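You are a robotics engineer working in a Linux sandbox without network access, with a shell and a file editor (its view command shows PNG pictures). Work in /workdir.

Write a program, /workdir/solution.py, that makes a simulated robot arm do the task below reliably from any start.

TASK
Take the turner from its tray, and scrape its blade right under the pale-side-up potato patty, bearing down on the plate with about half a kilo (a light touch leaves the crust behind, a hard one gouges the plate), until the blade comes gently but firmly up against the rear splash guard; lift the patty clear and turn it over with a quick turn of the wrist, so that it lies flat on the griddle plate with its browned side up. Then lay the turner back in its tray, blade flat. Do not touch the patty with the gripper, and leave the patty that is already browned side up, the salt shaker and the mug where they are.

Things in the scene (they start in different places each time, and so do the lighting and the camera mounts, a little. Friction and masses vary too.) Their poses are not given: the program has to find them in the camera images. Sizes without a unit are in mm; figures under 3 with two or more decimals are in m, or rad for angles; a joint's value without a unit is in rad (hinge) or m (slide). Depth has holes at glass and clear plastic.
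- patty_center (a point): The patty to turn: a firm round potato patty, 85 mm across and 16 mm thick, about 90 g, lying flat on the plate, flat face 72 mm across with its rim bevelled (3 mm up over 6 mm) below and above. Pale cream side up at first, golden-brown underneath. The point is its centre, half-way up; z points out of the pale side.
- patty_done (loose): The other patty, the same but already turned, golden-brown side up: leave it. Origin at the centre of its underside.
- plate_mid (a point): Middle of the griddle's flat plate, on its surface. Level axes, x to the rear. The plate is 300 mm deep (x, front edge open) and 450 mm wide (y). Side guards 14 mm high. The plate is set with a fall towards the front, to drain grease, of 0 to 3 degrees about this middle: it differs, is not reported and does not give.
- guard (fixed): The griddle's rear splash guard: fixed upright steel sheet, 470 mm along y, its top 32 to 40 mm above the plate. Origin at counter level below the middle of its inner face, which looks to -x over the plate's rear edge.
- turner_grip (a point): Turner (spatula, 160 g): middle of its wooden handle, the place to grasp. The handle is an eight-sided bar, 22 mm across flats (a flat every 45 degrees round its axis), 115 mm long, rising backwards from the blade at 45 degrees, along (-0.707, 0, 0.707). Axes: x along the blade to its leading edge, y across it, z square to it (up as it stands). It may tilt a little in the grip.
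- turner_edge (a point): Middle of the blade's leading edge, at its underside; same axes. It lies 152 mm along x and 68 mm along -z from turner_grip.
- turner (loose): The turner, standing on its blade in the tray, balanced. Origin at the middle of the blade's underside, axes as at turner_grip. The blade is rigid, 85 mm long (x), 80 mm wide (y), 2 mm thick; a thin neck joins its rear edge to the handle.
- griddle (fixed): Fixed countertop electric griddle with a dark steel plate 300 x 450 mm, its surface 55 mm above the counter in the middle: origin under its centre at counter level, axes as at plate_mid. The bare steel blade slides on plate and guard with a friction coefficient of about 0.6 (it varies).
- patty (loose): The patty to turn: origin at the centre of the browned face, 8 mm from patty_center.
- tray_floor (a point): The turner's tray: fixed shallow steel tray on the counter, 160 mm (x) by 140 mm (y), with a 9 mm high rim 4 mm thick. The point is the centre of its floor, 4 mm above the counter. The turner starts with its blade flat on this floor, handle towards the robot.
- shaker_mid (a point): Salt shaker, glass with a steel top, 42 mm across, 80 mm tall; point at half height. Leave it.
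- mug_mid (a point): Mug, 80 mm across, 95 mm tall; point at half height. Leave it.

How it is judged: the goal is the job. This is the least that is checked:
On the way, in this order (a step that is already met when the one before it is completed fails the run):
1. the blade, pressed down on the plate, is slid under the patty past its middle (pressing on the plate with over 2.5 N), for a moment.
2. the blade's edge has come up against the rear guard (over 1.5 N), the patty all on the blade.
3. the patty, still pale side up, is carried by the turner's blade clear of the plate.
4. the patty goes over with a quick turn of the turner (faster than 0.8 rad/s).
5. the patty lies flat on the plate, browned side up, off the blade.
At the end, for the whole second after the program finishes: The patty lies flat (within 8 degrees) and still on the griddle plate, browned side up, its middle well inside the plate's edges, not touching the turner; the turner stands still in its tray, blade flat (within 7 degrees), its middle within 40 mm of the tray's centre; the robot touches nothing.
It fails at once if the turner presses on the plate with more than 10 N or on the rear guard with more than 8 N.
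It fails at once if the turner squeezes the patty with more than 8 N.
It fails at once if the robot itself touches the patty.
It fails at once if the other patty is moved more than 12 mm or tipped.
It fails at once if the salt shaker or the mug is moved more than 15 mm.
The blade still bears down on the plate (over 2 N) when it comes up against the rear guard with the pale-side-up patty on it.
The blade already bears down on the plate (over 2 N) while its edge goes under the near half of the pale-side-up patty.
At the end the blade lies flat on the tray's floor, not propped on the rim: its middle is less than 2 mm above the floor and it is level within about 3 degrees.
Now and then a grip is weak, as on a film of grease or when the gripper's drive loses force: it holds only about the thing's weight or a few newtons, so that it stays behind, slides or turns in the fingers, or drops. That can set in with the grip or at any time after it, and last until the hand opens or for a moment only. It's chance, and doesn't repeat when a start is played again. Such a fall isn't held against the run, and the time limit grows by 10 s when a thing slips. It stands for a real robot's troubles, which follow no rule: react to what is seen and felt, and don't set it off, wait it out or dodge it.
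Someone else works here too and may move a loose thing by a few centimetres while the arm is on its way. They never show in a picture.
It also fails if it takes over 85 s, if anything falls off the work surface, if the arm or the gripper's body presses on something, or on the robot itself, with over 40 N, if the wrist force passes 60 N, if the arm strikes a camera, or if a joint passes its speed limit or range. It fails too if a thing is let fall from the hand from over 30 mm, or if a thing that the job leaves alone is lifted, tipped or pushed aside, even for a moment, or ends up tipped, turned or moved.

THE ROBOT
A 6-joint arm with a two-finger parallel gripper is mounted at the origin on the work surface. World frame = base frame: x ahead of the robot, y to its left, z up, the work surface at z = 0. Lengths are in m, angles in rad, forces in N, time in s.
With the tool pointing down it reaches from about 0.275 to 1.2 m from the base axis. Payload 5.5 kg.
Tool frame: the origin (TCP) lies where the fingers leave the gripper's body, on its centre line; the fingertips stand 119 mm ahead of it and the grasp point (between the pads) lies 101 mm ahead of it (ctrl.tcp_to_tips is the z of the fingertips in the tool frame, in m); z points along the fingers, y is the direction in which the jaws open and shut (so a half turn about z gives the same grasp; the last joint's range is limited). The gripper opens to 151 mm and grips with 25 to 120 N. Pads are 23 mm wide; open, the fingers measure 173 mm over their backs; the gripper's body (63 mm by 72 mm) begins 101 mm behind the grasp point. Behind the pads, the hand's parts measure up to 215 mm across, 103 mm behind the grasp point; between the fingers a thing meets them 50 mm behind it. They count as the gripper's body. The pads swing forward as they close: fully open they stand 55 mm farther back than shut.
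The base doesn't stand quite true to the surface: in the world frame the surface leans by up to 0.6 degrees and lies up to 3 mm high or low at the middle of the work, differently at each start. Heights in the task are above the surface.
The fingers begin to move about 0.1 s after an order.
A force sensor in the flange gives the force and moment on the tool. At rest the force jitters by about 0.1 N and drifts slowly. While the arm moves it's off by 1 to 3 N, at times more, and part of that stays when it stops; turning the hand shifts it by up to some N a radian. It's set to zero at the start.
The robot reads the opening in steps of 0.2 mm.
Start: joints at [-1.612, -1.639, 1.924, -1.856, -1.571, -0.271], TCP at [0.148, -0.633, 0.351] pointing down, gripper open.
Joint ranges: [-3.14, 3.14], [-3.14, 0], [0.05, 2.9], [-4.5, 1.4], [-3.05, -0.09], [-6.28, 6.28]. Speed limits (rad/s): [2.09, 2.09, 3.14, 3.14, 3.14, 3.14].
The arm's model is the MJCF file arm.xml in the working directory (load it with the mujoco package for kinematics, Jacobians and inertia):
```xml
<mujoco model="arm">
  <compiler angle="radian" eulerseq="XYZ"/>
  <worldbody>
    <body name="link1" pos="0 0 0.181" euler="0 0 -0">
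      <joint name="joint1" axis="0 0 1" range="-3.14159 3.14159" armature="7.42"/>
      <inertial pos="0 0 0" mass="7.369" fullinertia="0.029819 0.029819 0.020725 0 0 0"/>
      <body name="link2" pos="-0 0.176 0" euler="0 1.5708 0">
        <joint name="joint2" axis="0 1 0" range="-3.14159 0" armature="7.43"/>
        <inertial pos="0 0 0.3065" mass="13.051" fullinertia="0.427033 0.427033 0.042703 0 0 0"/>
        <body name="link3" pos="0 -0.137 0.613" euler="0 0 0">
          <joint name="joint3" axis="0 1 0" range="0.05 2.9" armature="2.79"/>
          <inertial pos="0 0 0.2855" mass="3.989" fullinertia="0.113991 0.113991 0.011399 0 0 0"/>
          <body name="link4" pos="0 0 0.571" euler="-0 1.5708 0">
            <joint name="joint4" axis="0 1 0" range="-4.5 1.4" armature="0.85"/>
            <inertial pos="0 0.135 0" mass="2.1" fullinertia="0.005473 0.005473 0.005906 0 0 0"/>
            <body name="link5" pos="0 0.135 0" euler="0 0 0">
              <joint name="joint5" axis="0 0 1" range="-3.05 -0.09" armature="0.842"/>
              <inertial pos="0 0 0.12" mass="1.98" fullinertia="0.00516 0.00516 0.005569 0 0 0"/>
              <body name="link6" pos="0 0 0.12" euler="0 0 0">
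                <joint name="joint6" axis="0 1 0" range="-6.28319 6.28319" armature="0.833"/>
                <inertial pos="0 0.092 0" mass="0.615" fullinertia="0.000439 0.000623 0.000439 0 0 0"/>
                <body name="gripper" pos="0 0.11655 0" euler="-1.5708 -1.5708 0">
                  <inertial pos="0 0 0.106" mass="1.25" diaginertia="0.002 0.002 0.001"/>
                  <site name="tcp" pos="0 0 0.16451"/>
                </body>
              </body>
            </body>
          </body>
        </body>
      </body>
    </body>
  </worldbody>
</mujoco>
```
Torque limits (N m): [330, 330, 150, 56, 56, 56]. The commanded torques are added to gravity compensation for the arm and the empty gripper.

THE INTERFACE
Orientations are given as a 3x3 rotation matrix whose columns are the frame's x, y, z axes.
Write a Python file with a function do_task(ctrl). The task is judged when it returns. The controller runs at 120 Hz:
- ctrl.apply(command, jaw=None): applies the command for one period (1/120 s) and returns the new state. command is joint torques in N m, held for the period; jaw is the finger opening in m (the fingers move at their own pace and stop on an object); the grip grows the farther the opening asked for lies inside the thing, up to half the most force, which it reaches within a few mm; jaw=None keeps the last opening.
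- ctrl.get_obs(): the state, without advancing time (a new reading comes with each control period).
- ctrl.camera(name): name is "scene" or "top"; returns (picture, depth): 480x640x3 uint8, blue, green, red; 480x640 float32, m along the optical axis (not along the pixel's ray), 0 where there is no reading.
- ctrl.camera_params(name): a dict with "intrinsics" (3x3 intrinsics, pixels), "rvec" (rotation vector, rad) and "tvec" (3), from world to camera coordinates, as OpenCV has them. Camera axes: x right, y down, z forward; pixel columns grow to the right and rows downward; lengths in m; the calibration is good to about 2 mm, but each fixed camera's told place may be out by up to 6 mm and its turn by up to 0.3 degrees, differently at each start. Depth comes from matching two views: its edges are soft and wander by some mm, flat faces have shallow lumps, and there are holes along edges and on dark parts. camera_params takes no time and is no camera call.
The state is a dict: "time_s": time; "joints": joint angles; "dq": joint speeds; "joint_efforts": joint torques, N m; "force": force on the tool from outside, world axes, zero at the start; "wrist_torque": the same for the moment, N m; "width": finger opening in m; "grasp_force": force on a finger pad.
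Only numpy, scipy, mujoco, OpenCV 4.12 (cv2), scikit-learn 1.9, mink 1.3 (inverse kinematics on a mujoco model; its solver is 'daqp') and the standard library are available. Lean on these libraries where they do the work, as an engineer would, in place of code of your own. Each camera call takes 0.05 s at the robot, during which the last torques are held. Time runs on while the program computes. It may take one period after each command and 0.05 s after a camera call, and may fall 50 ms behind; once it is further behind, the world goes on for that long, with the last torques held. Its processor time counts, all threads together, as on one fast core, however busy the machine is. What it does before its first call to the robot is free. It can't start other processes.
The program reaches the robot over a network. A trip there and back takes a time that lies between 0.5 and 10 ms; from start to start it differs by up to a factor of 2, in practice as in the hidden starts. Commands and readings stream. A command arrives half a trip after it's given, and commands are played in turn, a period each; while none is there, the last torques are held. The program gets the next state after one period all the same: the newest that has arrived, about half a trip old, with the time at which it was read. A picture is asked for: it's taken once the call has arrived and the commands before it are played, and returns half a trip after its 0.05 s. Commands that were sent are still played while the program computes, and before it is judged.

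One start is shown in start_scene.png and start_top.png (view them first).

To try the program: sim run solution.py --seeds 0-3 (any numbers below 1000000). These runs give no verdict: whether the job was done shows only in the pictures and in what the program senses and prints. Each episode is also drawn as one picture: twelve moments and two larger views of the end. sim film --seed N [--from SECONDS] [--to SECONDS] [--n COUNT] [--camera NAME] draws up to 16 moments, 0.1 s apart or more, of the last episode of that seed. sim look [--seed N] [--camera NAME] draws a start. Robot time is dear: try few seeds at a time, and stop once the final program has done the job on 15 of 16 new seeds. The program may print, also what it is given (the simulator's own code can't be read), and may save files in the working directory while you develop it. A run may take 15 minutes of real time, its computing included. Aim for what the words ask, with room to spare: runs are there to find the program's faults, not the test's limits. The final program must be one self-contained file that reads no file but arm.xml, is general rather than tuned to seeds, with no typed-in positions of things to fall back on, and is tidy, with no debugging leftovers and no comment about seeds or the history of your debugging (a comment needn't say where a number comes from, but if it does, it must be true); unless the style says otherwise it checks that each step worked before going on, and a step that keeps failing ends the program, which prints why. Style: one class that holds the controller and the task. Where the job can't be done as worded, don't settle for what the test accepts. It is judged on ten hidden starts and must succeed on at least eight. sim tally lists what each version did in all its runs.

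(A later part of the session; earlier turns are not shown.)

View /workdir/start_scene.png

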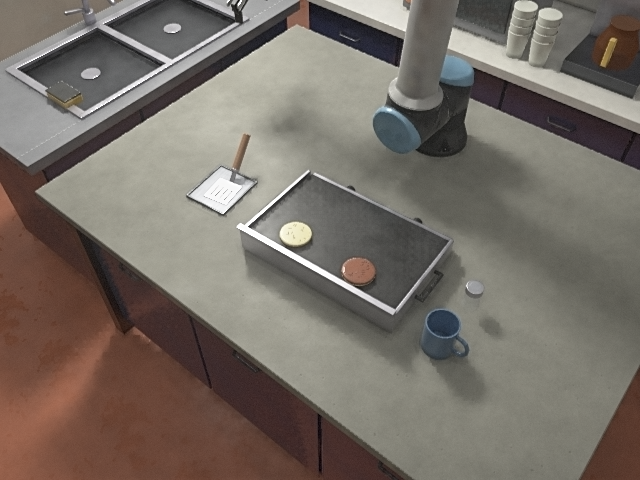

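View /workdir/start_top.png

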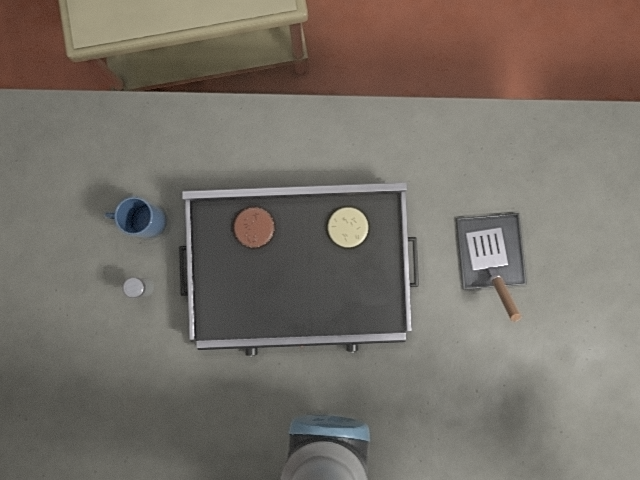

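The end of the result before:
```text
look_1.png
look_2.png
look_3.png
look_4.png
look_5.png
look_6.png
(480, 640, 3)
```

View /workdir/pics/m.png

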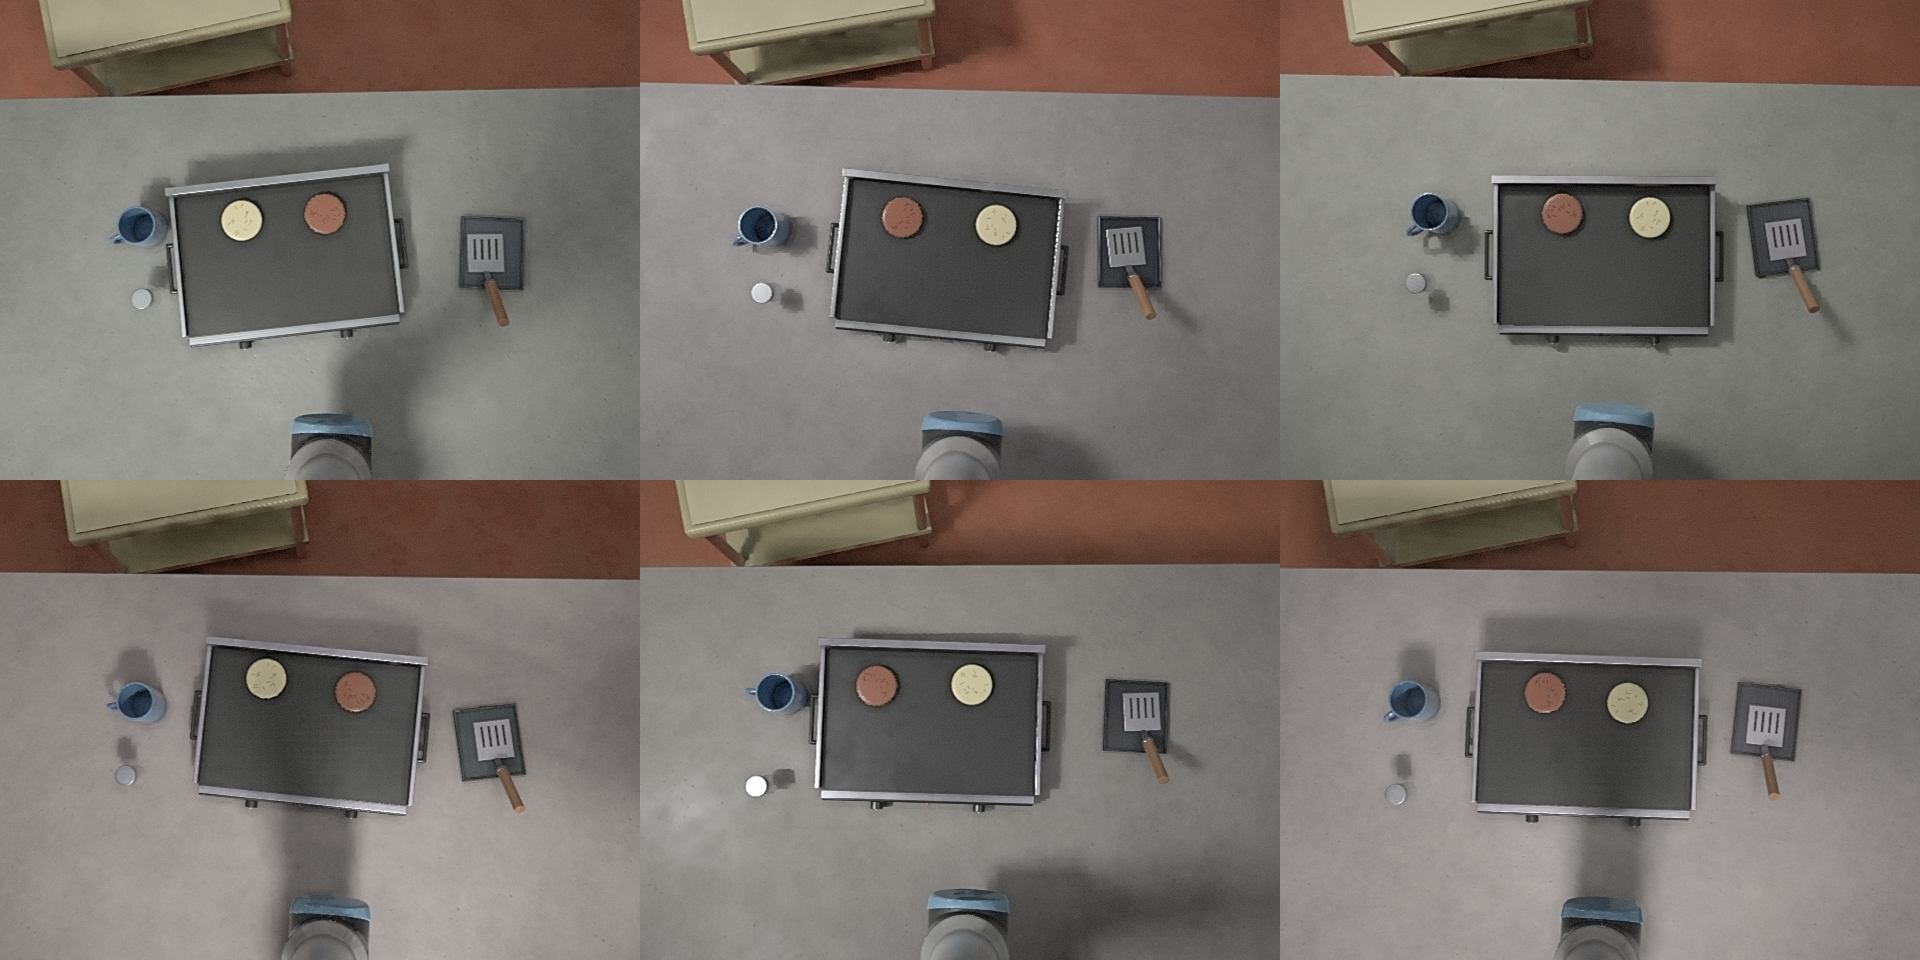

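```bash
cd /workdir; mkdir -p data; cat > cap.py <<'E'
import numpy as np, pickle, time
def do_task(ctrl):
    d={}
    for n in ("top","scene"):
        d[n]=[ctrl.camera(n) for _ in range(2)]; d[n+"_p"]=ctrl.camera_params(n)
    o=ctrl.get_obs(); print(o, ctrl.tcp_to_tips, [a for a in dir(ctrl) if a[0]!='_'])
    k=abs(hash(tuple(np.ravel(d['top_p']['tvec']))))%100000
    print(k,d['top_p'],d['scene_p'])
    pickle.dump(d,open(f"data/cap_{k}.pkl","wb"))
E
sim run cap.py --seeds 0-5; ls data
```

```text
seed 0: ran (1.51 s)
  peaks (forces smoothed over 0.04 s; joint_speed as a share of its limit): {'wrist_N': 0.5, 'joint_speed': 0.0}
  printed:
    {'time_s': 0.2083, 'joints': array([-1.61199582, -1.63832948,  1.9251527 , -1.85598988, -1.57079333,
           -0.27099306]), 'dq': array([ 0.00141242,  0.00078562, -0.00015283,  0.00019872,  0.0017149 ,
           -0.00022142]), 'joint_efforts': array([-1.73618428e-01, -4.00459342e+01, -4.72720282e+01, -4.52900209e+00,
            1.50968177e-03, -2.13586849e-03]), 'force': array([-0.01922059,  0.04963384,  0.07621137]), 'wrist_torque': array([ 0.0047938 , -0.00191681, -0.00028793]), 'grasp_force': 0.0, 'width': 0.15076599999999998} 0.1187 ['Unreachable', 'apply', 'camera', 'camera_params', 'get_obs', 'tcp_to_tips']
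    40436 {'intrinsics': array([[551.69830432,   0.        , 321.14259876],
           [  0.        , 551.69830432, 238.38107381],
           [  0.        ,   0.        ,   1.        ]]), 'rvec': array([ 2.17642539, -2.19274977,  0.07232952]), 'tvec': array([-7.00742455e-04,  6.10476795e-01,  1.17276455e+00])} {'intrinsics': array([[612.0494426 ,   0.        , 314.40836449],
           [  0.        , 612.0494426 , 237.27956667],
           [  0.        ,   0.        ,   1.        ]]), 'rvec': array([ 1.10926435,  2.46091909, -0.8978624 ]), 'tvec': array([ 0.37763101, -0.29744602,  1.94914684])}
seed 1: ran (1.5 s)
  peaks (forces smoothed over 0.04 s; joint_speed as a share of its limit): {'wrist_N': 0.49, 'joint_speed': 0.0}
  printed:
    {'time_s': 0.2, 'joints': array([-1.61200155, -1.63832341,  1.92515112, -1.85599568, -1.57079901,
           -0.27100349]), 'dq': array([-0.00024814, -0.00074995, -0.00253297, -0.00017565,  0.0011848 ,
           -0.00206926]), 'joint_efforts': array([ 3.67778105e-01, -4.05790931e+01, -4.71651722e+01, -4.50686837e+00,
            1.96359002e-02, -1.11897950e-02]), 'force': array([-0.13254475, -0.09773911, -0.28681746]), 'wrist_torque': array([ 0.00583823, -0.003053  ,  0.00041482]), 'grasp_force': 0.0, 'width': 0.15076599999999998} 0.1187 ['Unreachable', 'apply', 'camera', 'camera_params', 'get_obs', 'tcp_to_tips']
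    73721 {'intrinsics': array([[551.69830432,   0.        , 321.14259876],
           [  0.        , 551.69830432, 238.38107381],
           [  0.        ,   0.        ,   1.        ]]), 'rvec': array([ 2.16257105, -2.20673674,  0.07680408]), 'tvec': array([0.02171944, 0.60609903, 1.19113101])} {'intrinsics': array([[612.0494426 ,   0.        , 314.40836449],
           [  0.        , 612.0494426 , 237.27956667],
           [  0.        ,   0.        ,   1.        ]]), 'rvec': array([ 1.13107656,  2.43508117, -0.90673639]), 'tvec': array([ 0.36543029, -0.31427917,  1.91952105])}
seed 2: ran (1.51 s)
  peaks (forces smoothed over 0.04 s; joint_speed as a share of its limit): {'wrist_N': 0.49, 'joint_speed': 0.0}
  printed:
    {'time_s': 0.2083, 'joints': array([-1.6119932 , -1.63833371,  1.92515041, -1.85599329, -1.57079359,
           -0.27099947]), 'dq': array([ 0.00060324, -0.00100353, -0.00015833,  0.00120051,  0.00128179,
           -0.0005227 ]), 'joint_efforts': array([-3.01834187e-01, -3.99102118e+01, -4.72790139e+01, -4.54937929e+00,
           -1.69539027e-03, -2.78272211e-03]), 'force': array([-0.00728077, -0.03499638,  0.00154524]), 'wrist_torque': array([-0.0040474 ,  0.00829852, -0.00795706]), 'grasp_force': 0.0, 'width': 0.15076599999999998} 0.1187 ['Unreachable', 'apply', 'camera', 'camera_params', 'get_obs', 'tcp_to_tips']
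    26859 {'intrinsics': array([[551.69830432,   0.        , 321.14259876],
           [  0.        , 551.69830432, 238.38107381],
           [  0.        ,   0.        ,   1.        ]]), 'rvec': array([ 2.20776117, -2.17427456,  0.10398103]), 'tvec': array([-0.01387598,  0.61226076,  1.19202848])} {'intrinsics': array([[612.0494426 ,   0.        , 314.40836449],
           [  0.        , 612.0494426 , 237.27956667],
           [  0.        ,   0.        ,   1.        ]]), 'rvec': array([ 1.13931633,  2.45499151, -0.91966414]), 'tvec': array([ 0.39561962, -0.31663695,  1.94630677])}
seed 3: ran (1.5 s)
  peaks (forces smoothed over 0.04 s; joint_speed as a share of its limit): {'wrist_N': 0.52, 'joint_speed': 0.0}
  printed:
    {'time_s': 0.2, 'joints': array([-1.61199779, -1.63832866,  1.92515469, -1.85599187, -1.57078862,
           -0.27099901]), 'dq': array([-0.00032592, -0.00102254, -0.00258965, -0.00178915,  0.00102363,
            0.00081193]), 'joint_efforts': array([-5.03931686e-01, -4.02299796e+01, -4.72277665e+01, -4.53310662e+00,
           -2.26374455e-02,  4.71931005e-03]), 'force': array([ 0.06435205, -0.25056829,  0.10788397]), 'wrist_torque': array([-0.00996725,  0.00924346, -0.00459765]), 'grasp_force': 0.0, 'width': 0.15076599999999998} 0.1187 ['Unreachable', 'apply', 'camera', 'camera_params', 'get_obs', 'tcp_to_tips']
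    93534 {'intrinsics': array([[551.69830432,   0.        , 321.14259876],
           [  0.        , 551.69830432, 238.38107381],
           [  0.        ,   0.        ,   1.        ]]), 'rvec': array([ 2.21292663, -2.16217449,  0.04633801]), 'tvec': array([0.00734504, 0.58899911, 1.20336027])} {'intrinsics': array([[612.0494426 ,   0.        , 314.40836449],
           [  0.        , 612.0494426 , 237.27956667],
           [  0.        ,   0.        ,   1.        ]]), 'rvec': array([ 1.13715666,  2.46255483, -0.91141738]), 'tvec': array([ 0.39976009, -0.31610249,  1.93598525])}
seed 4: ran (1.51 s)
  peaks (forces smoothed over 0.04 s; joint_speed as a share of its limit): {'wrist_N': 0.51, 'joint_speed': 0.0}
  printed:
    {'time_s': 0.2083, 'joints': array([-1.61200017, -1.63832291,  1.92514712, -1.85599814, -1.57079382,
           -0.27099734]), 'dq': array([-0.00146707, -0.00046641, -0.00113746, -0.00060281, -0.00139767,
            0.00047794]), 'joint_efforts': array([ 3.22908081e-01, -4.06800087e+01, -4.71462050e+01, -4.51422377e+00,
            1.31896871e-02, -2.42259925e-03]), 'force': array([0.19606007, 0.36245513, 0.06807803]), 'wrist_torque': array([ 0.01180484, -0.00041738,  0.01815633]), 'grasp_force': 0.0, 'width': 0.15076599999999998} 0.1187 ['Unreachable', 'apply', 'camera', 'camera_params', 'get_obs', 'tcp_to_tips']
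    96718 {'intrinsics': array([[551.69830432,   0.        , 321.14259876],
           [  0.        , 551.69830432, 238.38107381],
           [  0.        ,   0.        ,   1.        ]]), 'rvec': array([ 2.18779172, -2.16288938,  0.06905546]), 'tvec': array([0.00799497, 0.61231958, 1.19382112])} {'intrinsics': array([[612.0494426 ,   0.        , 314.40836449],
           [  0.        , 612.0494426 , 237.27956667],
           [  0.        ,   0.        ,   1.        ]]), 'rvec': array([ 1.13990451,  2.42622682, -0.93208363]), 'tvec': array([ 0.35285164, -0.29558627,  1.96488206])}
seed 5: ran (1.5 s)
  peaks (forces smoothed over 0.04 s; joint_speed as a share of its limit): {'wrist_N': 0.49, 'joint_speed': 0.0}
  printed:
    {'time_s': 0.2, 'joints': array([-1.61199732, -1.63833437,  1.92515932, -1.85599341, -1.57079332,
           -0.27099669]), 'dq': array([ 1.02387224e-03,  4.96620218e-05,  1.10162218e-03, -4.30726991e-05,
            1.72184577e-04,  5.38357212e-04]), 'joint_efforts': array([-2.59861188e-01, -3.97984042e+01, -4.72878775e+01, -4.55364875e+00,
            2.59562076e-03, -1.86596465e-03]), 'force': array([-0.11538421, -0.15633283,  0.21614913]), 'wrist_torque': array([-0.00329342,  0.01513508, -0.00056878]), 'grasp_force': 0.0, 'width': 0.15076599999999998} 0.1187 ['Unreachable', 'apply', 'camera', 'camera_params', 'get_obs', 'tcp_to_tips']
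    21122 {'intrinsics': array([[551.69830432,   0.        , 321.14259876],
           [  0.        , 551.69830432, 238.38107381],
           [  0.        ,   0.        ,   1.        ]]), 'rvec': array([ 2.17576294, -2.21065697,  0.08112444]), 'tvec': array([0.00734699, 0.5975377 , 1.1850289 ])} {'intrinsics': array([[612.0494426 ,   0.        , 314.40836449],
           [  0.        , 612.0494426 , 237.27956667],
           [  0.        ,   0.        ,   1.        ]]), 'rvec': array([ 1.07530583,  2.47206989, -0.90016978]), 'tvec': array([ 0.41470739, -0.28703753,  1.93172062])}
6 run
cap_21122.pkl
cap_26859.pkl
cap_40436.pkl
cap_73721.pkl
cap_93534.pkl
cap_96718.pkl
```

```bash
cd /workdir; i=0; for k in 40436 73721 26859 93534 96718 21122; do mv data/cap_$k.pkl data/s$i.pkl; i=$((i+1)); done
cat > v.py <<'E'
import numpy as np,cv2,pickle
def cloud(dep,p):
    K=p['intrinsics'];R=cv2.Rodrigues(p['rvec'])[0]
    v,u=np.mgrid[:480,:640]
    c=np.stack([(u-K[0,2])/K[0,0]*dep,(v-K[1,2])/K[1,1]*dep,dep],-1)
    return (c-p['tvec'])@R, -R.T@p['tvec']
if __name__=="__main__":
  rows=[]
  for s in (0,2):
    d=pickle.load(open(f'data/s{s}.pkl','rb'))
    im,dep=d['top'][0]; P,c=cloud(dep,d['top_p']); print(c,cloud(dep,d['scene_p'])[1])
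    m=(dep>0)&(d['top'][1][1]>0); print(np.std((dep-d['top'][1][1])[200:400][m[200:400]]))
    z=cv2.applyColorMap(np.clip((P[...,2]+.01)/.13*255,0,255).astype('u1'),cv2.COLORMAP_TURBO); z[dep==0]=0
    rows.append(np.hstack([cv2.resize(a[150:370,160:560],None,fx=2.4,fy=2.4,interpolation=cv2.INTER_NEAREST) for a in (im,z)]))
  im,dep=d['scene'][0]; P,c=cloud(dep,d['scene_p'])
  z=cv2.applyColorMap(np.clip((P[...,2]+.01)/.13*255,0,255).astype('u1'),cv2.COLORMAP_TURBO); z[dep==0]=0
  rows.append(np.hstack([cv2.resize(a[120:340,140:540],None,fx=2.4,fy=2.4,interpolation=cv2.INTER_NEAREST) for a in (im,z)]))
  cv2.imwrite('pics/m.png',np.vstack(rows))
E
python v.py
```

View /workdir/pics/m.png

```text
[ 0.52772161 -0.0087087   1.21222653] [1.3800451  0.68574682 1.28665441]
0.003831237
[0.51926196 0.01699365 1.2353404 ] [1.39689094 0.69025026 1.2716659 ]
0.0037912687
```

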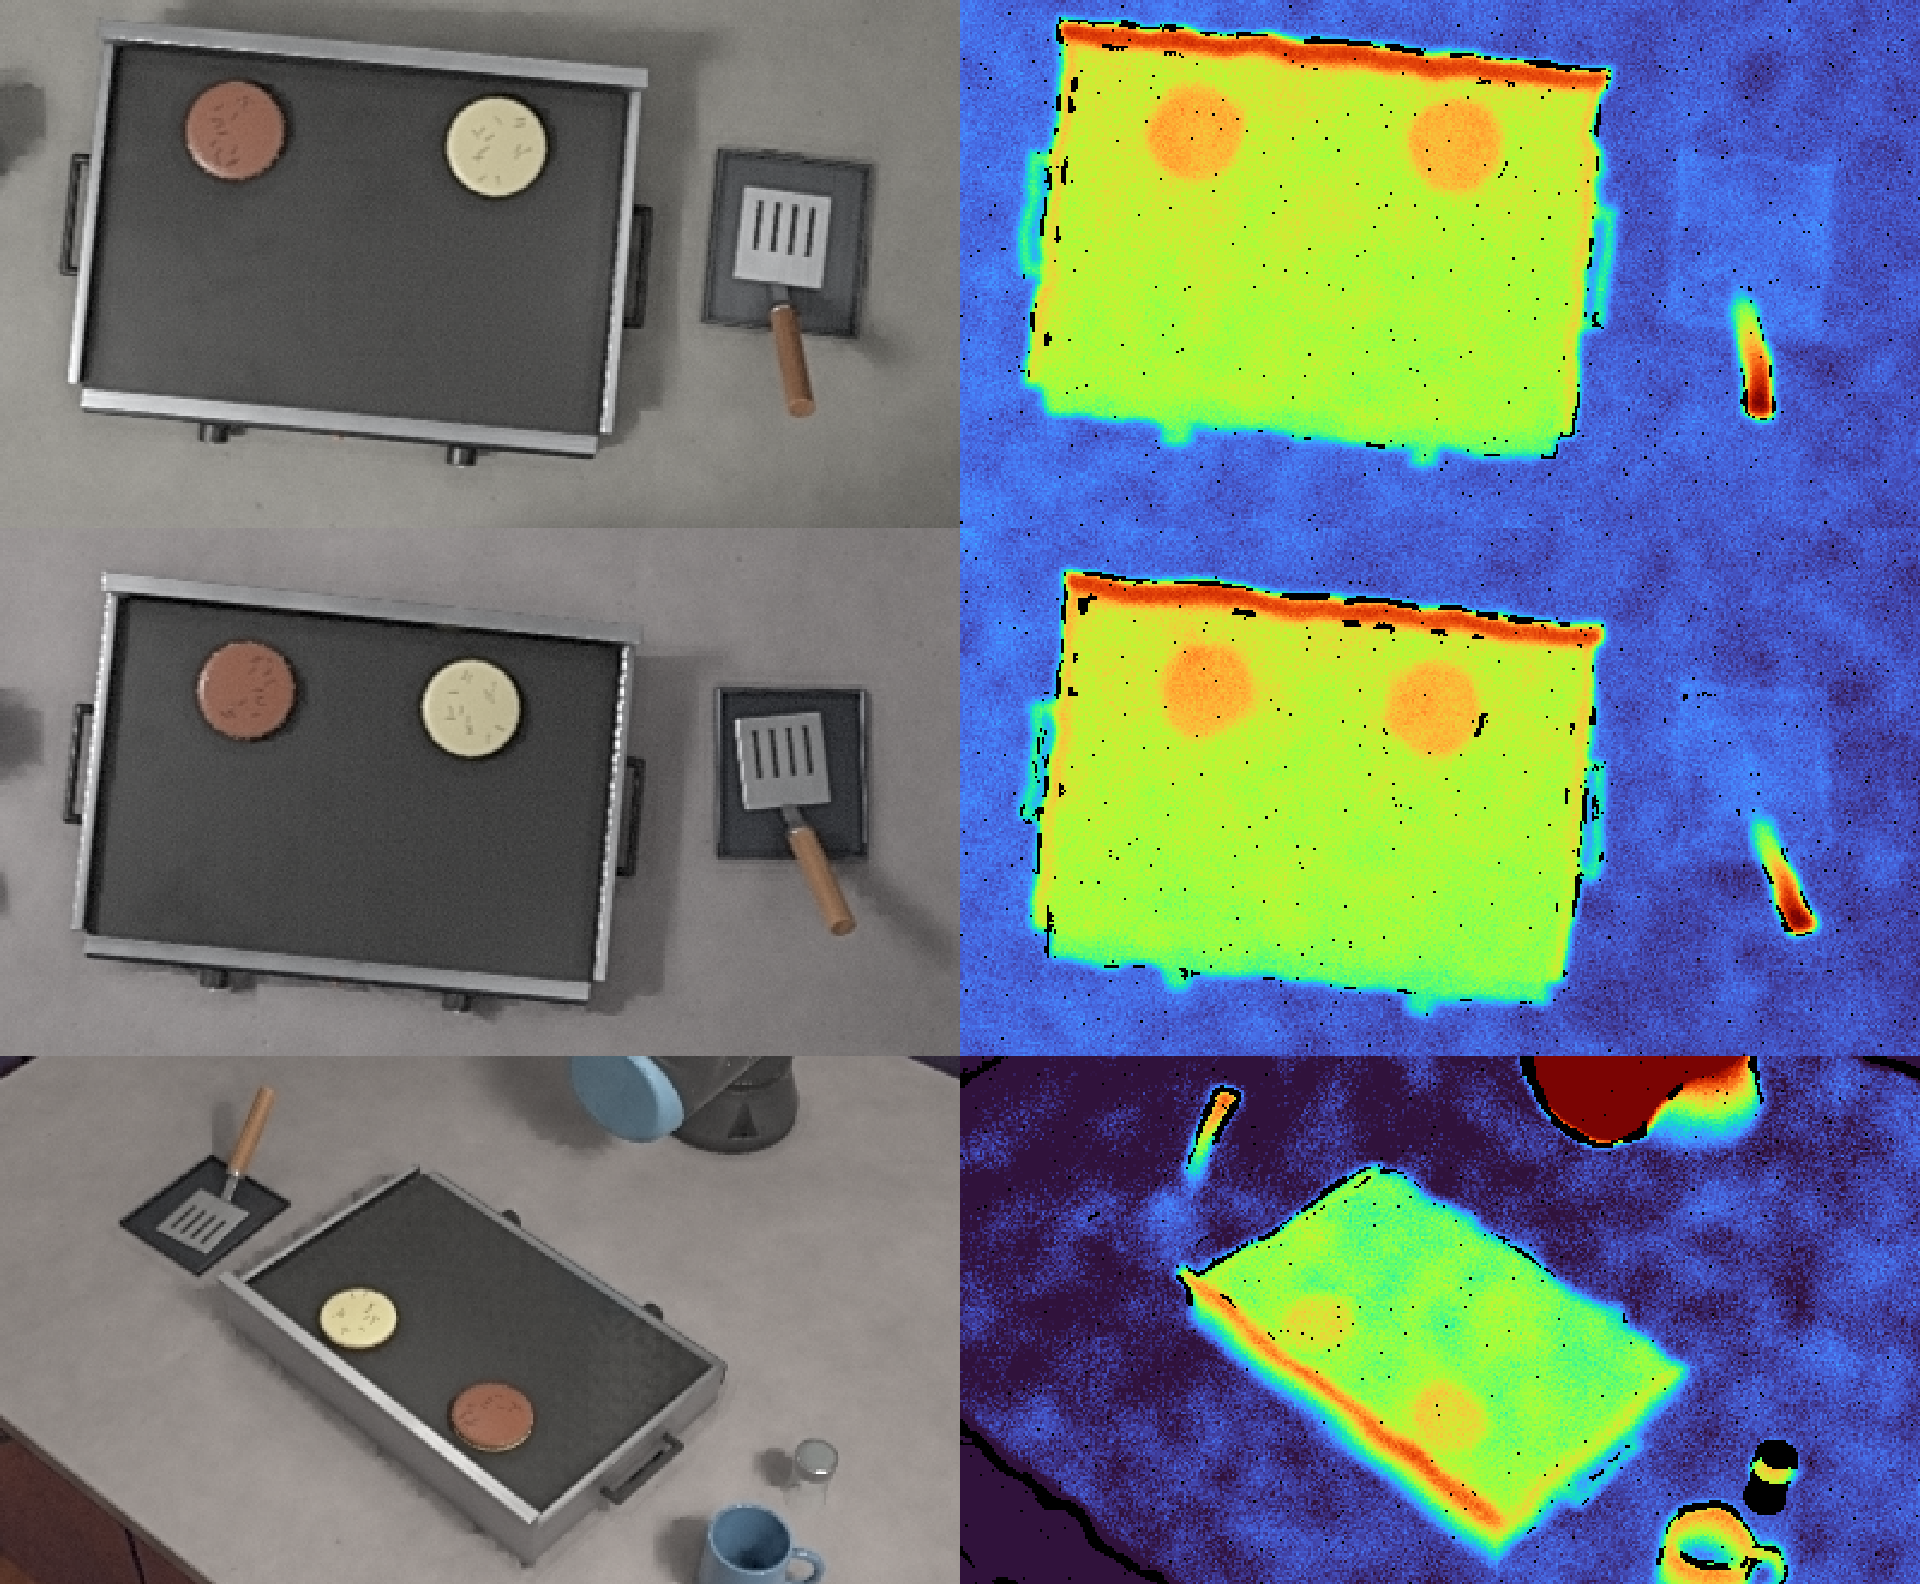

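```bash
cd /workdir; cat > kin.py <<'E'
import numpy as np,mujoco
from scipy.spatial.transform import Rotation as Ro
np.set_printoptions(precision=2,suppress=True,linewidth=170)
m=mujoco.MjModel.from_xml_path('arm.xml');d=mujoco.MjData(m)
def fk(q):
    d.qpos[:]=q;mujoco.mj_kinematics(m,d);mujoco.mj_comPos(m,d);J=np.zeros((6,6));mujoco.mj_jacSite(m,d,J[:3],J[3:],0)
    return d.site_xpos[0].copy(),d.site_xmat[0].reshape(3,3).copy(),J
def ik(p,R,q):
    q=q.copy()
    for i in range(200):
        a,B,J=fk(q);e=np.r_[p-a,Ro.from_matrix(R@B.T).as_rotvec()]
        if abs(e).max()<1e-7:return q
        s=np.linalg.solve(J.T@J+1e-5*np.eye(6),J.T@e);q+=s*min(1,.1/abs(s).max())
    return q*np.nan
q0=np.array([-1.612,-1.639,1.924,-1.856,-1.571,-.271]);print(fk(q0)[:2])
rv=lambda *v:Ro.from_rotvec(v).as_matrix()
for beta in(20,30,40):
  be=np.radians(beta);b=np.cos(be)*np.array([0,-1,0])+np.sin(be)*np.array([-1,0,1])/2**.5
  for sg in(1,-1):
    y=sg*np.array([1,0,1])/2**.5;Rt=np.c_[np.cross(y,-b),y,-b];pt=np.array([-.152,0,.068])+.101*b
    T=lambda p,R,q:ik(np.array(p)+R@pt,R@Rt,q)
    q=T([.6,-.37,.004],np.eye(3),q0);print(beta,sg,'tray',q,d.xpos[4:7,2])
  for p in([.55,-.1,.06],[.72,-.1,.06],[.55,.12,.06],[.72,.12,.06]):
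    for yw in (-.12,.12):
      q=T(p,rv(0,0,yw),q);print('   ',p,q,d.xpos[4],d.xpos[6])
  for yaw in(0,20,40,60,90):
   for piv in([.62,.05],[.52,-.05],[.58,-.13]):
    Y=rv(0,0,np.radians(yaw));Q=[];qq=q
    for a in np.radians(np.arange(0,131,2)):
        R=Y@rv(-a,0,0);qq=T(np.r_[piv,.07]-R@[-.0425,.04,0],R,qq);Q.append(qq)
    Q=np.array(Q);print('  flip',yaw,piv,abs(np.diff(Q,axis=0)).max(0)/np.radians(2),Q.min(0),Q.max(0))
E
python kin.py
```

```text
(array([ 0.15, -0.63,  0.35]), array([[ 0.23, -0.97, -0.  ],
       [-0.97, -0.23, -0.  ],
       [ 0.  ,  0.  , -1.  ]]))
20 1 tray [-1.33 -0.96  1.74 -1.06 -1.1   2.45] [0.28 0.28 0.16]
20 -1 tray [-1.33 -0.96  1.74 -1.06 -1.1  -0.69] [0.28 0.28 0.16]
    [0.55, -0.1, 0.06] [-1.37 -1.43  2.34 -1.2  -1.02 -0.66] [ 0.13 -0.42  0.34] [ 0.26 -0.43  0.22]
    [0.55, -0.1, 0.06] [-1.24 -1.29  2.15 -1.14 -1.12 -0.7 ] [ 0.21 -0.5   0.34] [ 0.35 -0.49  0.22]
    [0.72, -0.1, 0.06] [-1.07 -1.29  2.16 -1.24 -0.73 -0.53] [ 0.3  -0.45  0.33] [ 0.43 -0.43  0.22]
    [0.72, -0.1, 0.06] [-1.   -1.15  1.94 -1.11 -0.89 -0.61] [ 0.39 -0.53  0.33] [ 0.52 -0.49  0.22]
    [0.55, 0.12, 0.06] [-1.21 -1.74  2.65 -1.24 -0.86 -0.6 ] [ 0.12 -0.22  0.33] [ 0.26 -0.21  0.22]
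    [0.55, 0.12, 0.06] [-1.06 -1.53  2.46 -1.23 -0.95 -0.64] [ 0.22 -0.3   0.33] [ 0.35 -0.27  0.22]
    [0.72, 0.12, 0.06] [-0.81 -1.47  2.43 -1.48 -0.5  -0.35] [ 0.29 -0.26  0.32] [ 0.43 -0.21  0.22]
    [0.72, 0.12, 0.06] [-0.77 -1.32  2.21 -1.28 -0.68 -0.5 ] [ 0.39 -0.33  0.33] [ 0.52 -0.27  0.22]
  flip 0 [0.62, 0.05] [1.07 0.92 0.26 0.98 1.22 1.03] [-1.02 -1.99  2.27 -2.44 -2.51 -0.57] [ 0.5  -1.35  2.46 -1.22 -0.8   1.34]
  flip 0 [0.52, -0.05] [1.41 0.96 0.27 1.1  1.33 1.16] [-1.28 -2.28  2.24 -2.53 -2.53 -0.67] [ 0.41 -1.37  2.63 -1.15 -1.04  1.19]
  flip 0 [0.58, -0.13] [1.09 1.05 0.37 1.01 1.27 0.82] [-1.22 -2.06  2.05 -2.93 -2.53 -0.65] [ 0.19 -1.24  2.62 -1.11 -0.99  0.8 ]
  flip 20 [0.62, 0.05] [1.   1.14 0.4  1.01 1.25 0.72] [-0.86 -1.99  1.97 -3.1  -2.51 -0.65] [ 0.45 -1.19  2.62 -1.08 -0.98  0.65]
  flip 20 [0.52, -0.05] [1.39 2.38 0.49 2.22 1.45 0.89] [-1.07 -2.37  1.99 -3.54 -2.45 -0.71] [ 0.28 -1.2   2.89 -1.05 -1.18  0.38]
  flip 20 [0.58, -0.13] [0.98 2.57 0.59 3.02 1.24 0.5 ] [-1.05 -2.13  1.78 -3.97 -2.25 -0.71] [-0.06 -1.07  2.88 -0.98 -1.16 -0.  ]
  flip 40 [0.62, 0.05] [0.84 2.51 0.63 3.12 1.13 0.4 ] [-0.7  -2.05  1.69 -4.06 -2.15 -0.71] [ 0.16 -1.02  2.86 -0.94 -1.16 -0.1 ]
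numpy/linalg/_linalg.py:2431: RuntimeWarning: invalid value encountered in det
  r = _umath_linalg.det(a, signature=signature)
Traceback (most recent call last):
  File "/workdir/kin.py", line 30, in <module>
    R=Y@rv(-a,0,0);qq=T(np.r_[piv,.07]-R@[-.0425,.04,0],R,qq);Q.append(qq)
                      ~^^^^^^^^^^^^^^^^^^^^^^^^^^^^^^^^^^^^^^
  File "/workdir/kin.py", line 21, in <lambda>
    T=lambda p,R,q:ik(np.array(p)+R@pt,R@Rt,q)
                   ~~^^^^^^^^^^^^^^^^^^^^^^^^^
  File "/workdir/kin.py", line 11, in ik
    a,B,J=fk(q);e=np.r_[p-a,Ro.from_matrix(R@B.T).as_rotvec()]
                            ~~~~~~~~~~~~~~^^^^^^^
  File "scipy/spatial/transform/_rotation.pyx", line 1159, in scipy.spatial.transform._rotation.Rotation.from_matrix
numpy.linalg.LinAlgError: SVD did not converge
```

```bash
cd /workdir; sed -i 's/for yaw in(0,20,40,60,90)/for yaw in(-25,-12,0)/; s/for beta in(20,30,40)/for beta in(25,35)/; s/\[.62,.05\],\[.52,-.05\],\[.58,-.13\]/[.6,.05],[.52,.05],[.52,-.05],[.52,-.12],[.58,-.13]/' kin.py; python kin.py 2>&1 | tail -56
```

```bash
cd /workdir; cat > flipsim.py <<'E'
import numpy as np,mujoco,itertools,sys
from scipy.spatial.transform import Rotation as Ro
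an=np.linspace(0,2*np.pi,24,endpoint=False)
V=' '.join(f'{r*np.cos(a):.5f} {r*np.sin(a):.5f} {z}' for r,z in((.036,-.008),(.0425,-.005),(.0425,.005),(.036,.008)) for a in an)
def model(mb,mp):
    return mujoco.MjModel.from_xml_string(f'''<mujoco><option timestep="0.002" cone="elliptic" impratio="10" integrator="implicitfast"/><default><geom solref="0.006 1"/></default><asset><mesh name="p" vertex="{V}"/></asset><worldbody>
<geom type="box" size=".3 .3 .01" pos="0 0 -.01" friction="{mp}" priority="1" contype="1" conaffinity="0"/>
<body><joint type="slide" axis="0 1 0" armature="1000"/><joint type="slide" axis="0 0 1" armature="1000"/><joint axis="-1 0 0" armature="100"/><geom type="box" size=".0425 .04 .001" pos="0 -.04 .001" friction="{mb}" priority="1" contype="1" conaffinity="0"/></body>
<body><freejoint/><geom type="mesh" mesh="p" mass=".09" contype="0" conaffinity="1"/></body></worldbody></mujoco>''')
ss=lambda x:(lambda u:u*u*(3-2*u))(np.clip(x,0,1))
def run(m,off,w,end,h,push,rise,ta=.3):
    d=mujoco.MjData(m);end=np.radians(end);T=end/w+ta
    t=np.arange(0,T+1.2,.002);v=ss(t/ta)*ss((T-t)/ta);a=np.cumsum(v);a*=end/a[-1]
    y=push*ss((a-.7)/(end-.7));z=h+rise*ss((a-1.)/(end-1.))
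    Q=np.c_[y,z,a];dQ=np.gradient(Q,.002,axis=0)
    d.qpos[3:6]=0,-.04+off,h+.0101;wo=[];lastc=0
    for q,dq in zip(Q,dQ):
        d.qpos[:3]=q;d.qvel[:3]=dq;mujoco.mj_step(m,d)
        u=d.xmat[2][8]
        if len(wo)<3 and u<(0,-.5,-.85)[len(wo)]:wo.append(dq[2])
    return u<-.98,d.qpos[4],d.qpos[3],*(wo+[0,0,0])[:3]
if __name__=="__main__":
  M={(a,b):model(a,b) for a in(.15,.3,.5,.8) for b in(.15,.3,.5,.9)}
  for w,end,h,push,rise in itertools.product((1.3,1.6),(120,135),(.006,.015),(0,.02),(0,.025)):
    r=np.array([run(m,o,w,end,h,push,rise) for m in M.values() for o in(-.008,.008)]);ok=r[:,0]>0
    print(w,end,h,push,rise,'ok',ok.sum(),'y',np.round([r[ok,1].min(),np.median(r[ok,1]),r[ok,1].max()],3),'x',abs(r[:,2]).max().round(3),'w',r[ok,3:].min(0).round(2),np.median(r[ok,3:],0).round(2),[list(M)[i//2] for i in np.where(~ok)[0]][:5])
E
python flipsim.py
```

```text
(array([ 0.15, -0.63,  0.35]), array([[ 0.23, -0.97, -0.  ],
       [-0.97, -0.23, -0.  ],
       [ 0.  ,  0.  , -1.  ]]))
25 1 tray [-1.36 -1.01  1.79 -1.13 -1.06  2.48] [0.3  0.3  0.19]
25 -1 tray [-1.36 -1.01  1.79 -1.13 -1.06 -0.66] [0.3  0.3  0.19]
    [0.55, -0.1, 0.06] [-1.41 -1.51  2.38 -1.24 -1.   -0.63] [ 0.1  -0.39  0.35] [ 0.24 -0.41  0.24]
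    [0.55, -0.1, 0.06] [-1.27 -1.36  2.2  -1.18 -1.1  -0.67] [ 0.19 -0.48  0.36] [ 0.33 -0.48  0.24]
    [0.72, -0.1, 0.06] [-1.08 -1.36  2.22 -1.34 -0.7  -0.46] [ 0.27 -0.43  0.35] [ 0.41 -0.41  0.24]
    [0.72, -0.1, 0.06] [-1.02 -1.21  2.   -1.19 -0.86 -0.56] [ 0.36 -0.51  0.35] [ 0.5  -0.48  0.24]
    [0.55, 0.12, 0.06] [-1.26 -1.88  2.68 -1.21 -0.86 -0.56] [ 0.1  -0.19  0.35] [ 0.24 -0.19  0.24]
    [0.55, 0.12, 0.06] [-1.1  -1.62  2.5  -1.26 -0.93 -0.6 ] [ 0.19 -0.28  0.35] [ 0.33 -0.26  0.24]
    [0.72, 0.12, 0.06] [-0.82 -1.56  2.5  -1.63 -0.49 -0.2 ] [ 0.26 -0.23  0.33] [ 0.41 -0.19  0.24]
    [0.72, 0.12, 0.06] [-0.79 -1.4   2.27 -1.38 -0.66 -0.42] [ 0.36 -0.31  0.35] [ 0.5  -0.26  0.24]
  flip -25 [0.6, 0.05] [1.41 1.38 0.46 1.82 1.39 1.95] [-1.31 -2.27  1.96 -2.45 -2.38 -0.39] [ 0.49 -1.16  2.7  -1.32 -0.62  1.93]
  flip -25 [0.52, 0.05] [2.09 1.7  0.45 2.76 1.53 2.65] [-1.67 -2.64  2.07 -2.34 -2.34 -0.61] [ 0.55 -1.23  2.75 -0.95 -0.84  1.98]
  flip -25 [0.52, -0.05] [1.76 1.38 0.37 1.8  1.44 1.88] [-1.64 -2.47  2.23 -2.33 -2.44 -0.59] [ 0.41 -1.32  2.63 -1.19 -0.9   1.83]
  flip -25 [0.52, -0.12] [1.58 1.18 0.33 1.41 1.39 1.52] [-1.62 -2.35  2.32 -2.37 -2.51 -0.59] [ 0.29 -1.36  2.6  -1.24 -0.9   1.68]
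  flip -25 [0.58, -0.13] [1.27 1.07 0.32 1.17 1.32 1.28] [-1.47 -2.14  2.25 -2.43 -2.53 -0.5 ] [ 0.25 -1.3   2.55 -1.31 -0.77  1.62]
  flip -12 [0.6, 0.05] [1.27 1.12 0.35 1.24 1.32 1.39] [-1.19 -2.14  2.17 -2.42 -2.5  -0.47] [ 0.53 -1.26  2.58 -1.33 -0.72  1.71]
  flip -12 [0.52, 0.05] [1.73 1.33 0.36 1.7  1.43 1.8 ] [-1.41 -2.44  2.25 -2.33 -2.46 -0.59] [ 0.61 -1.33  2.62 -1.21 -0.9   1.8 ]
  flip -12 [0.52, -0.05] [1.6  1.11 0.29 1.34 1.4  1.45] [-1.45 -2.36  2.42 -2.4  -2.54 -0.61] [ 0.45 -1.41  2.61 -1.23 -0.96  1.57]
  flip -12 [0.52, -0.12] [1.48 0.99 0.24 1.2  1.39 1.22] [-1.47 -2.3   2.34 -2.53 -2.59 -0.62] [ 0.31 -1.44  2.62 -1.22 -0.97  1.34]
  flip -12 [0.58, -0.13] [1.2  0.92 0.27 1.04 1.31 1.  ] [-1.35 -2.1   2.28 -2.6  -2.6  -0.56] [ 0.26 -1.36  2.55 -1.24 -0.87  1.24]
  flip 0 [0.6, 0.05] [1.2  0.96 0.24 1.05 1.3  1.08] [-1.08 -2.09  2.34 -2.51 -2.58 -0.53] [ 0.55 -1.34  2.52 -1.28 -0.81  1.4 ]
  flip 0 [0.52, 0.05] [1.59 1.1  0.28 1.32 1.4  1.42] [-1.25 -2.36  2.43 -2.42 -2.55 -0.61] [ 0.64 -1.42  2.61 -1.23 -0.96  1.55]
  flip 0 [0.52, -0.05] [1.53 1.03 0.27 1.22 1.43 1.21] [-1.31 -2.35  2.29 -2.62 -2.61 -0.64] [ 0.45 -1.45  2.67 -1.2  -1.02  1.22]
  flip 0 [0.52, -0.12] [1.44 1.29 0.36 1.24 1.44 1.04] [-1.34 -2.32  2.18 -3.   -2.61 -0.65] [ 0.28 -1.36  2.74 -1.17 -1.05  0.88]
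  flip 0 [0.58, -0.13] [1.15 1.17 0.37 1.08 1.33 0.82] [-1.25 -2.11  2.1  -3.12 -2.6  -0.61] [ 0.22 -1.31  2.66 -1.17 -0.96  0.76]
35 1 tray [-1.4  -1.13  1.92 -1.29 -1.    2.54] [0.33 0.33 0.23]
35 -1 tray [-1.4  -1.13  1.92 -1.29 -1.   -0.6 ] [0.33 0.33 0.23]
    [0.55, -0.1, 0.06] [-1.48 -1.69  2.47 -1.3  -0.97 -0.57] [ 0.07 -0.33  0.39] [ 0.21 -0.37  0.28]
    [0.55, -0.1, 0.06] [-1.34 -1.51  2.29 -1.27 -1.06 -0.63] [ 0.14 -0.42  0.39] [ 0.28 -0.45  0.28]
    [0.72, -0.1, 0.06] [-1.11 -1.51  2.34 -1.54 -0.67 -0.28] [ 0.22 -0.36  0.37] [ 0.38 -0.37  0.28]
    [0.72, -0.1, 0.06] [-1.06 -1.35  2.12 -1.36 -0.81 -0.45] [ 0.3  -0.46  0.38] [ 0.45 -0.45  0.28]
    [0.55, 0.12, 0.06] [-1.38 -2.21  2.74 -1.09 -0.88 -0.51] [ 0.06 -0.12  0.38] [ 0.21 -0.15  0.28]
    [0.55, 0.12, 0.06] [-1.18 -1.84  2.58 -1.28 -0.91 -0.53] [ 0.13 -0.22  0.39] [ 0.28 -0.23  0.28]
    [0.72, 0.12, 0.06] [-0.83 -1.72  2.62 -1.96 -0.48  0.13] [ 0.21 -0.17  0.34] [ 0.38 -0.15  0.28]
    [0.72, 0.12, 0.06] [-0.82 -1.55  2.39 -1.61 -0.62 -0.22] [ 0.3  -0.26  0.37] [ 0.45 -0.23  0.28]
  flip -25 [0.6, 0.05] [1.63 1.24 0.47 2.42 1.57 2.23] [-1.36 -2.45  1.97 -2.57 -2.5  -0.21] [ 0.54 -1.1   2.76 -1.29 -0.61  2.07]
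  flip -25 [0.52, 0.05] [2.94 1.67 0.46 4.41 1.86 3.93] [-1.89 -2.9   2.07 -2.44 -2.45 -0.63] [ 0.61 -1.16  2.77 -0.64 -0.84  2.13]
  flip -25 [0.52, -0.05] [2.17 1.46 0.39 2.51 1.69 2.32] [-1.75 -2.66  2.23 -2.44 -2.56 -0.54] [ 0.47 -1.25  2.69 -1.09 -0.89  1.99]
  flip -25 [0.52, -0.12] [1.86 1.27 0.37 1.84 1.61 1.75] [-1.71 -2.51  2.34 -2.5  -2.64 -0.52] [ 0.36 -1.29  2.67 -1.25 -0.88  1.83]
  flip -25 [0.58, -0.13] [1.43 1.1  0.36 1.43 1.46 1.35] [-1.52 -2.25  2.28 -2.57 -2.67 -0.37] [ 0.3  -1.24  2.63 -1.4  -0.74  1.74]
  flip -12 [0.6, 0.05] [1.43 1.14 0.39 1.48 1.47 1.48] [-1.24 -2.26  2.19 -2.55 -2.63 -0.32] [ 0.59 -1.2   2.65 -1.42 -0.69  1.84]
  flip -12 [0.52, 0.05] [2.1  1.41 0.39 2.34 1.67 2.18] [-1.51 -2.63  2.26 -2.45 -2.58 -0.54] [ 0.67 -1.26  2.68 -1.14 -0.89  1.95]
  flip -12 [0.52, -0.05] [1.89 1.19 0.34 1.75 1.63 1.66] [-1.53 -2.52  2.45 -2.54 -2.68 -0.55] [ 0.51 -1.34  2.67 -1.26 -0.93  1.71]
  flip -12 [0.52, -0.12] [1.72 1.06 0.25 1.5  1.6  1.35] [-1.54 -2.45  2.43 -2.72 -2.74 -0.55] [ 0.38 -1.34  2.69 -1.29 -0.94  1.42]
  flip -12 [0.58, -0.13] [1.34 0.95 0.26 1.18 1.45 1.03] [-1.4  -2.2   2.38 -2.8  -2.76 -0.46] [ 0.31 -1.25  2.62 -1.36 -0.82  1.25]
  flip 0 [0.6, 0.05] [1.34 0.99 0.27 1.26 1.43 1.18] [-1.13 -2.19  2.41 -2.67 -2.73 -0.41] [ 0.61 -1.26  2.6  -1.4  -0.77  1.48]
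  flip 0 [0.52, 0.05] [1.88 1.17 0.33 1.72 1.63 1.62] [-1.32 -2.52  2.47 -2.56 -2.69 -0.55] [ 0.71 -1.34  2.68 -1.27 -0.94  1.68]
  flip 0 [0.52, -0.05] [1.8  1.23 0.29 1.58 1.65 1.35] [-1.38 -2.5   2.38 -2.85 -2.76 -0.58] [ 0.52 -1.32  2.74 -1.27 -0.98  1.25]
  flip 0 [0.52, -0.12] [1.69 1.63 0.37 1.62 1.65 1.13] [-1.41 -2.47  2.27 -3.47 -2.75 -0.6 ] [ 0.35 -1.13  2.82 -1.26 -1.01  0.78]
  flip 0 [0.58, -0.13] [1.29 1.45 0.37 1.29 1.46 0.81] [-1.3  -2.21  2.21 -3.62 -2.73 -0.53] [ 0.27 -1.07  2.74 -1.3  -0.91  0.61]
```

```text
1.3 120 0.006 0 0 ok 16 y [0.064 0.074 0.101] x 0.013 w [0.83 0.   0.  ] [1.3  0.77 0.4 ] [(0.15, 0.15), (0.15, 0.15), (0.15, 0.3), (0.15, 0.3), (0.15, 0.5)]
1.3 120 0.006 0 0.025 ok 18 y [0.065 0.075 0.098] x 0.021 w [0. 0. 0.] [1.3  0.21 0.02] [(0.15, 0.15), (0.15, 0.15), (0.15, 0.3), (0.15, 0.3), (0.15, 0.5)]
1.3 120 0.006 0.02 0 ok 16 y [0.072 0.077 0.101] x 0.011 w [1.3  0.52 0.19] [1.3  1.3  1.27] [(0.15, 0.15), (0.15, 0.15), (0.15, 0.3), (0.15, 0.3), (0.15, 0.5)]
1.3 120 0.006 0.02 0.025 ok 19 y [0.067 0.077 0.097] x 0.013 w [1.29 0.01 0.  ] [1.3  1.3  1.24] [(0.15, 0.15), (0.15, 0.15), (0.15, 0.3), (0.15, 0.3), (0.15, 0.5)]
1.3 120 0.015 0 0 ok 13 y [0.072 0.081 0.102] x 0.014 w [0.31 0.   0.  ] [1.3 0.1 0. ] [(0.15, 0.15), (0.15, 0.15), (0.15, 0.3), (0.15, 0.3), (0.15, 0.5)]
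1.3 120 0.015 0 0.025 ok 11 y [0.072 0.08  0.087] x 0.018 w [0.04 0.   0.  ] [1.26 0.   0.  ] [(0.15, 0.15), (0.15, 0.15), (0.15, 0.3), (0.15, 0.3), (0.15, 0.5)]
1.3 120 0.015 0.02 0 ok 12 y [0.071 0.084 0.103] x 0.013 w [1.3  0.21 0.01] [1.3  1.19 0.9 ] [(0.15, 0.15), (0.15, 0.15), (0.15, 0.3), (0.15, 0.3), (0.15, 0.5)]
1.3 120 0.015 0.02 0.025 ok 14 y [0.071 0.086 0.106] x 0.014 w [0.5 0.  0. ] [1.3  0.88 0.52] [(0.15, 0.15), (0.15, 0.15), (0.15, 0.3), (0.15, 0.3), (0.15, 0.5)]
1.3 135 0.006 0 0 ok 16 y [0.064 0.074 0.101] x 0.013 w [1.3  0.65 0.28] [1.3 1.3 1.3] [(0.15, 0.15), (0.15, 0.15), (0.15, 0.3), (0.15, 0.3), (0.15, 0.5)]
1.3 135 0.006 0 0.025 ok 18 y [0.064 0.074 0.098] x 0.019 w [1.3  0.08 0.  ] [1.3  1.29 1.08] [(0.15, 0.15), (0.15, 0.15), (0.15, 0.3), (0.15, 0.3), (0.15, 0.5)]
1.3 135 0.006 0.02 0 ok 16 y [0.072 0.077 0.103] x 0.011 w [1.3  1.3  1.18] [1.3 1.3 1.3] [(0.15, 0.15), (0.15, 0.15), (0.15, 0.3), (0.15, 0.3), (0.15, 0.5)]
1.3 135 0.006 0.02 0.025 ok 19 y [0.066 0.077 0.102] x 0.013 w [1.3  0.86 0.56] [1.3 1.3 1.3] [(0.15, 0.15), (0.15, 0.15), (0.15, 0.3), (0.15, 0.3), (0.15, 0.5)]
1.3 135 0.015 0 0 ok 13 y [0.072 0.083 0.102] x 0.015 w [1.3  0.3  0.04] [1.3  1.25 0.99] [(0.15, 0.15), (0.15, 0.15), (0.15, 0.3), (0.15, 0.3), (0.15, 0.5)]
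1.3 135 0.015 0 0.025 ok 13 y [0.074 0.082 0.102] x 0.02 w [0.74 0.   0.  ] [1.3  0.35 0.06] [(0.15, 0.15), (0.15, 0.15), (0.15, 0.3), (0.15, 0.3), (0.15, 0.5)]
1.3 135 0.015 0.02 0 ok 12 y [0.072 0.083 0.103] x 0.014 w [1.3  1.22 0.94] [1.3 1.3 1.3] [(0.15, 0.15), (0.15, 0.15), (0.15, 0.3), (0.15, 0.3), (0.15, 0.5)]
1.3 135 0.015 0.02 0.025 ok 13 y [0.069 0.086 0.103] x 0.011 w [1.3  0.47 0.14] [1.3  1.3  1.29] [(0.15, 0.15), (0.15, 0.15), (0.15, 0.3), (0.15, 0.3), (0.15, 0.5)]
1.6 120 0.006 0 0 ok 15 y [0.061 0.071 0.087] x 0.013 w [1.54 0.16 0.  ] [1.6  0.82 0.36] [(0.15, 0.15), (0.15, 0.15), (0.15, 0.3), (0.15, 0.3), (0.15, 0.5)]
1.6 120 0.006 0 0.025 ok 16 y [0.058 0.072 0.084] x 0.016 w [1.23 0.   0.  ] [1.6  0.39 0.07] [(0.15, 0.15), (0.15, 0.15), (0.15, 0.3), (0.15, 0.3), (0.15, 0.5)]
1.6 120 0.006 0.02 0 ok 14 y [0.072 0.076 0.084] x 0.011 w [1.6  1.38 0.96] [1.6  1.6  1.54] [(0.15, 0.15), (0.15, 0.15), (0.15, 0.3), (0.15, 0.3), (0.15, 0.5)]
1.6 120 0.006 0.02 0.025 ok 16 y [0.07  0.075 0.092] x 0.009 w [1.6  0.27 0.02] [1.6  1.59 1.45] [(0.15, 0.15), (0.15, 0.15), (0.15, 0.3), (0.15, 0.3), (0.15, 0.5)]
1.6 120 0.015 0 0 ok 13 y [0.071 0.08  0.097] x 0.02 w [0.85 0.   0.  ] [1.59 0.19 0.  ] [(0.15, 0.15), (0.15, 0.15), (0.15, 0.3), (0.15, 0.3), (0.15, 0.5)]
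1.6 120 0.015 0 0.025 ok 13 y [0.063 0.079 0.093] x 0.03 w [0. 0. 0.] [1.2 0.  0. ] [(0.15, 0.15), (0.15, 0.15), (0.15, 0.3), (0.15, 0.3), (0.15, 0.5)]
1.6 120 0.015 0.02 0 ok 15 y [0.074 0.084 0.103] x 0.015 w [1.54 0.39 0.08] [1.6  1.21 0.78] [(0.15, 0.15), (0.15, 0.15), (0.15, 0.3), (0.15, 0.3), (0.15, 0.5)]
1.6 120 0.015 0.02 0.025 ok 15 y [0.073 0.085 0.097] x 0.014 w [1.48 0.   0.  ] [1.6  0.99 0.52] [(0.15, 0.15), (0.15, 0.15), (0.15, 0.3), (0.15, 0.3), (0.15, 0.5)]
1.6 135 0.006 0 0 ok 15 y [0.063 0.071 0.087] x 0.011 w [1.6  1.33 0.92] [1.6  1.6  1.52] [(0.15, 0.15), (0.15, 0.15), (0.15, 0.3), (0.15, 0.3), (0.15, 0.5)]
1.6 135 0.006 0 0.025 ok 17 y [0.06  0.073 0.114] x 0.017 w [0.51 0.   0.  ] [1.6  1.54 1.21] [(0.15, 0.15), (0.15, 0.15), (0.15, 0.3), (0.15, 0.3), (0.15, 0.5)]
1.6 135 0.006 0.02 0 ok 15 y [0.072 0.075 0.084] x 0.011 w [1.6 1.6 1.6] [1.6 1.6 1.6] [(0.15, 0.15), (0.15, 0.15), (0.15, 0.3), (0.15, 0.3), (0.15, 0.5)]
1.6 135 0.006 0.02 0.025 ok 16 y [0.064 0.074 0.097] x 0.011 w [1.6  1.05 0.61] [1.6 1.6 1.6] [(0.15, 0.15), (0.15, 0.15), (0.15, 0.3), (0.15, 0.3), (0.15, 0.5)]
1.6 135 0.015 0 0 ok 13 y [0.071 0.08  0.097] x 0.02 w [1.6  0.56 0.16] [1.6  1.37 0.94] [(0.15, 0.15), (0.15, 0.15), (0.15, 0.3), (0.15, 0.3), (0.15, 0.5)]
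1.6 135 0.015 0 0.025 ok 14 y [0.064 0.081 0.094] x 0.028 w [1.3 0.  0. ] [1.6 0.2 0. ] [(0.15, 0.15), (0.15, 0.15), (0.15, 0.3), (0.15, 0.3), (0.15, 0.5)]
1.6 135 0.015 0.02 0 ok 15 y [0.071 0.084 0.105] x 0.012 w [1.6  1.38 0.99] [1.6  1.6  1.59] [(0.15, 0.15), (0.15, 0.15), (0.15, 0.3), (0.15, 0.3), (0.15, 0.5)]
1.6 135 0.015 0.02 0.025 ok 15 y [0.073 0.083 0.098] x 0.012 w [1.6  0.86 0.41] [1.6  1.6  1.46] [(0.15, 0.15), (0.15, 0.15), (0.15, 0.3), (0.15, 0.3), (0.15, 0.5)]
```

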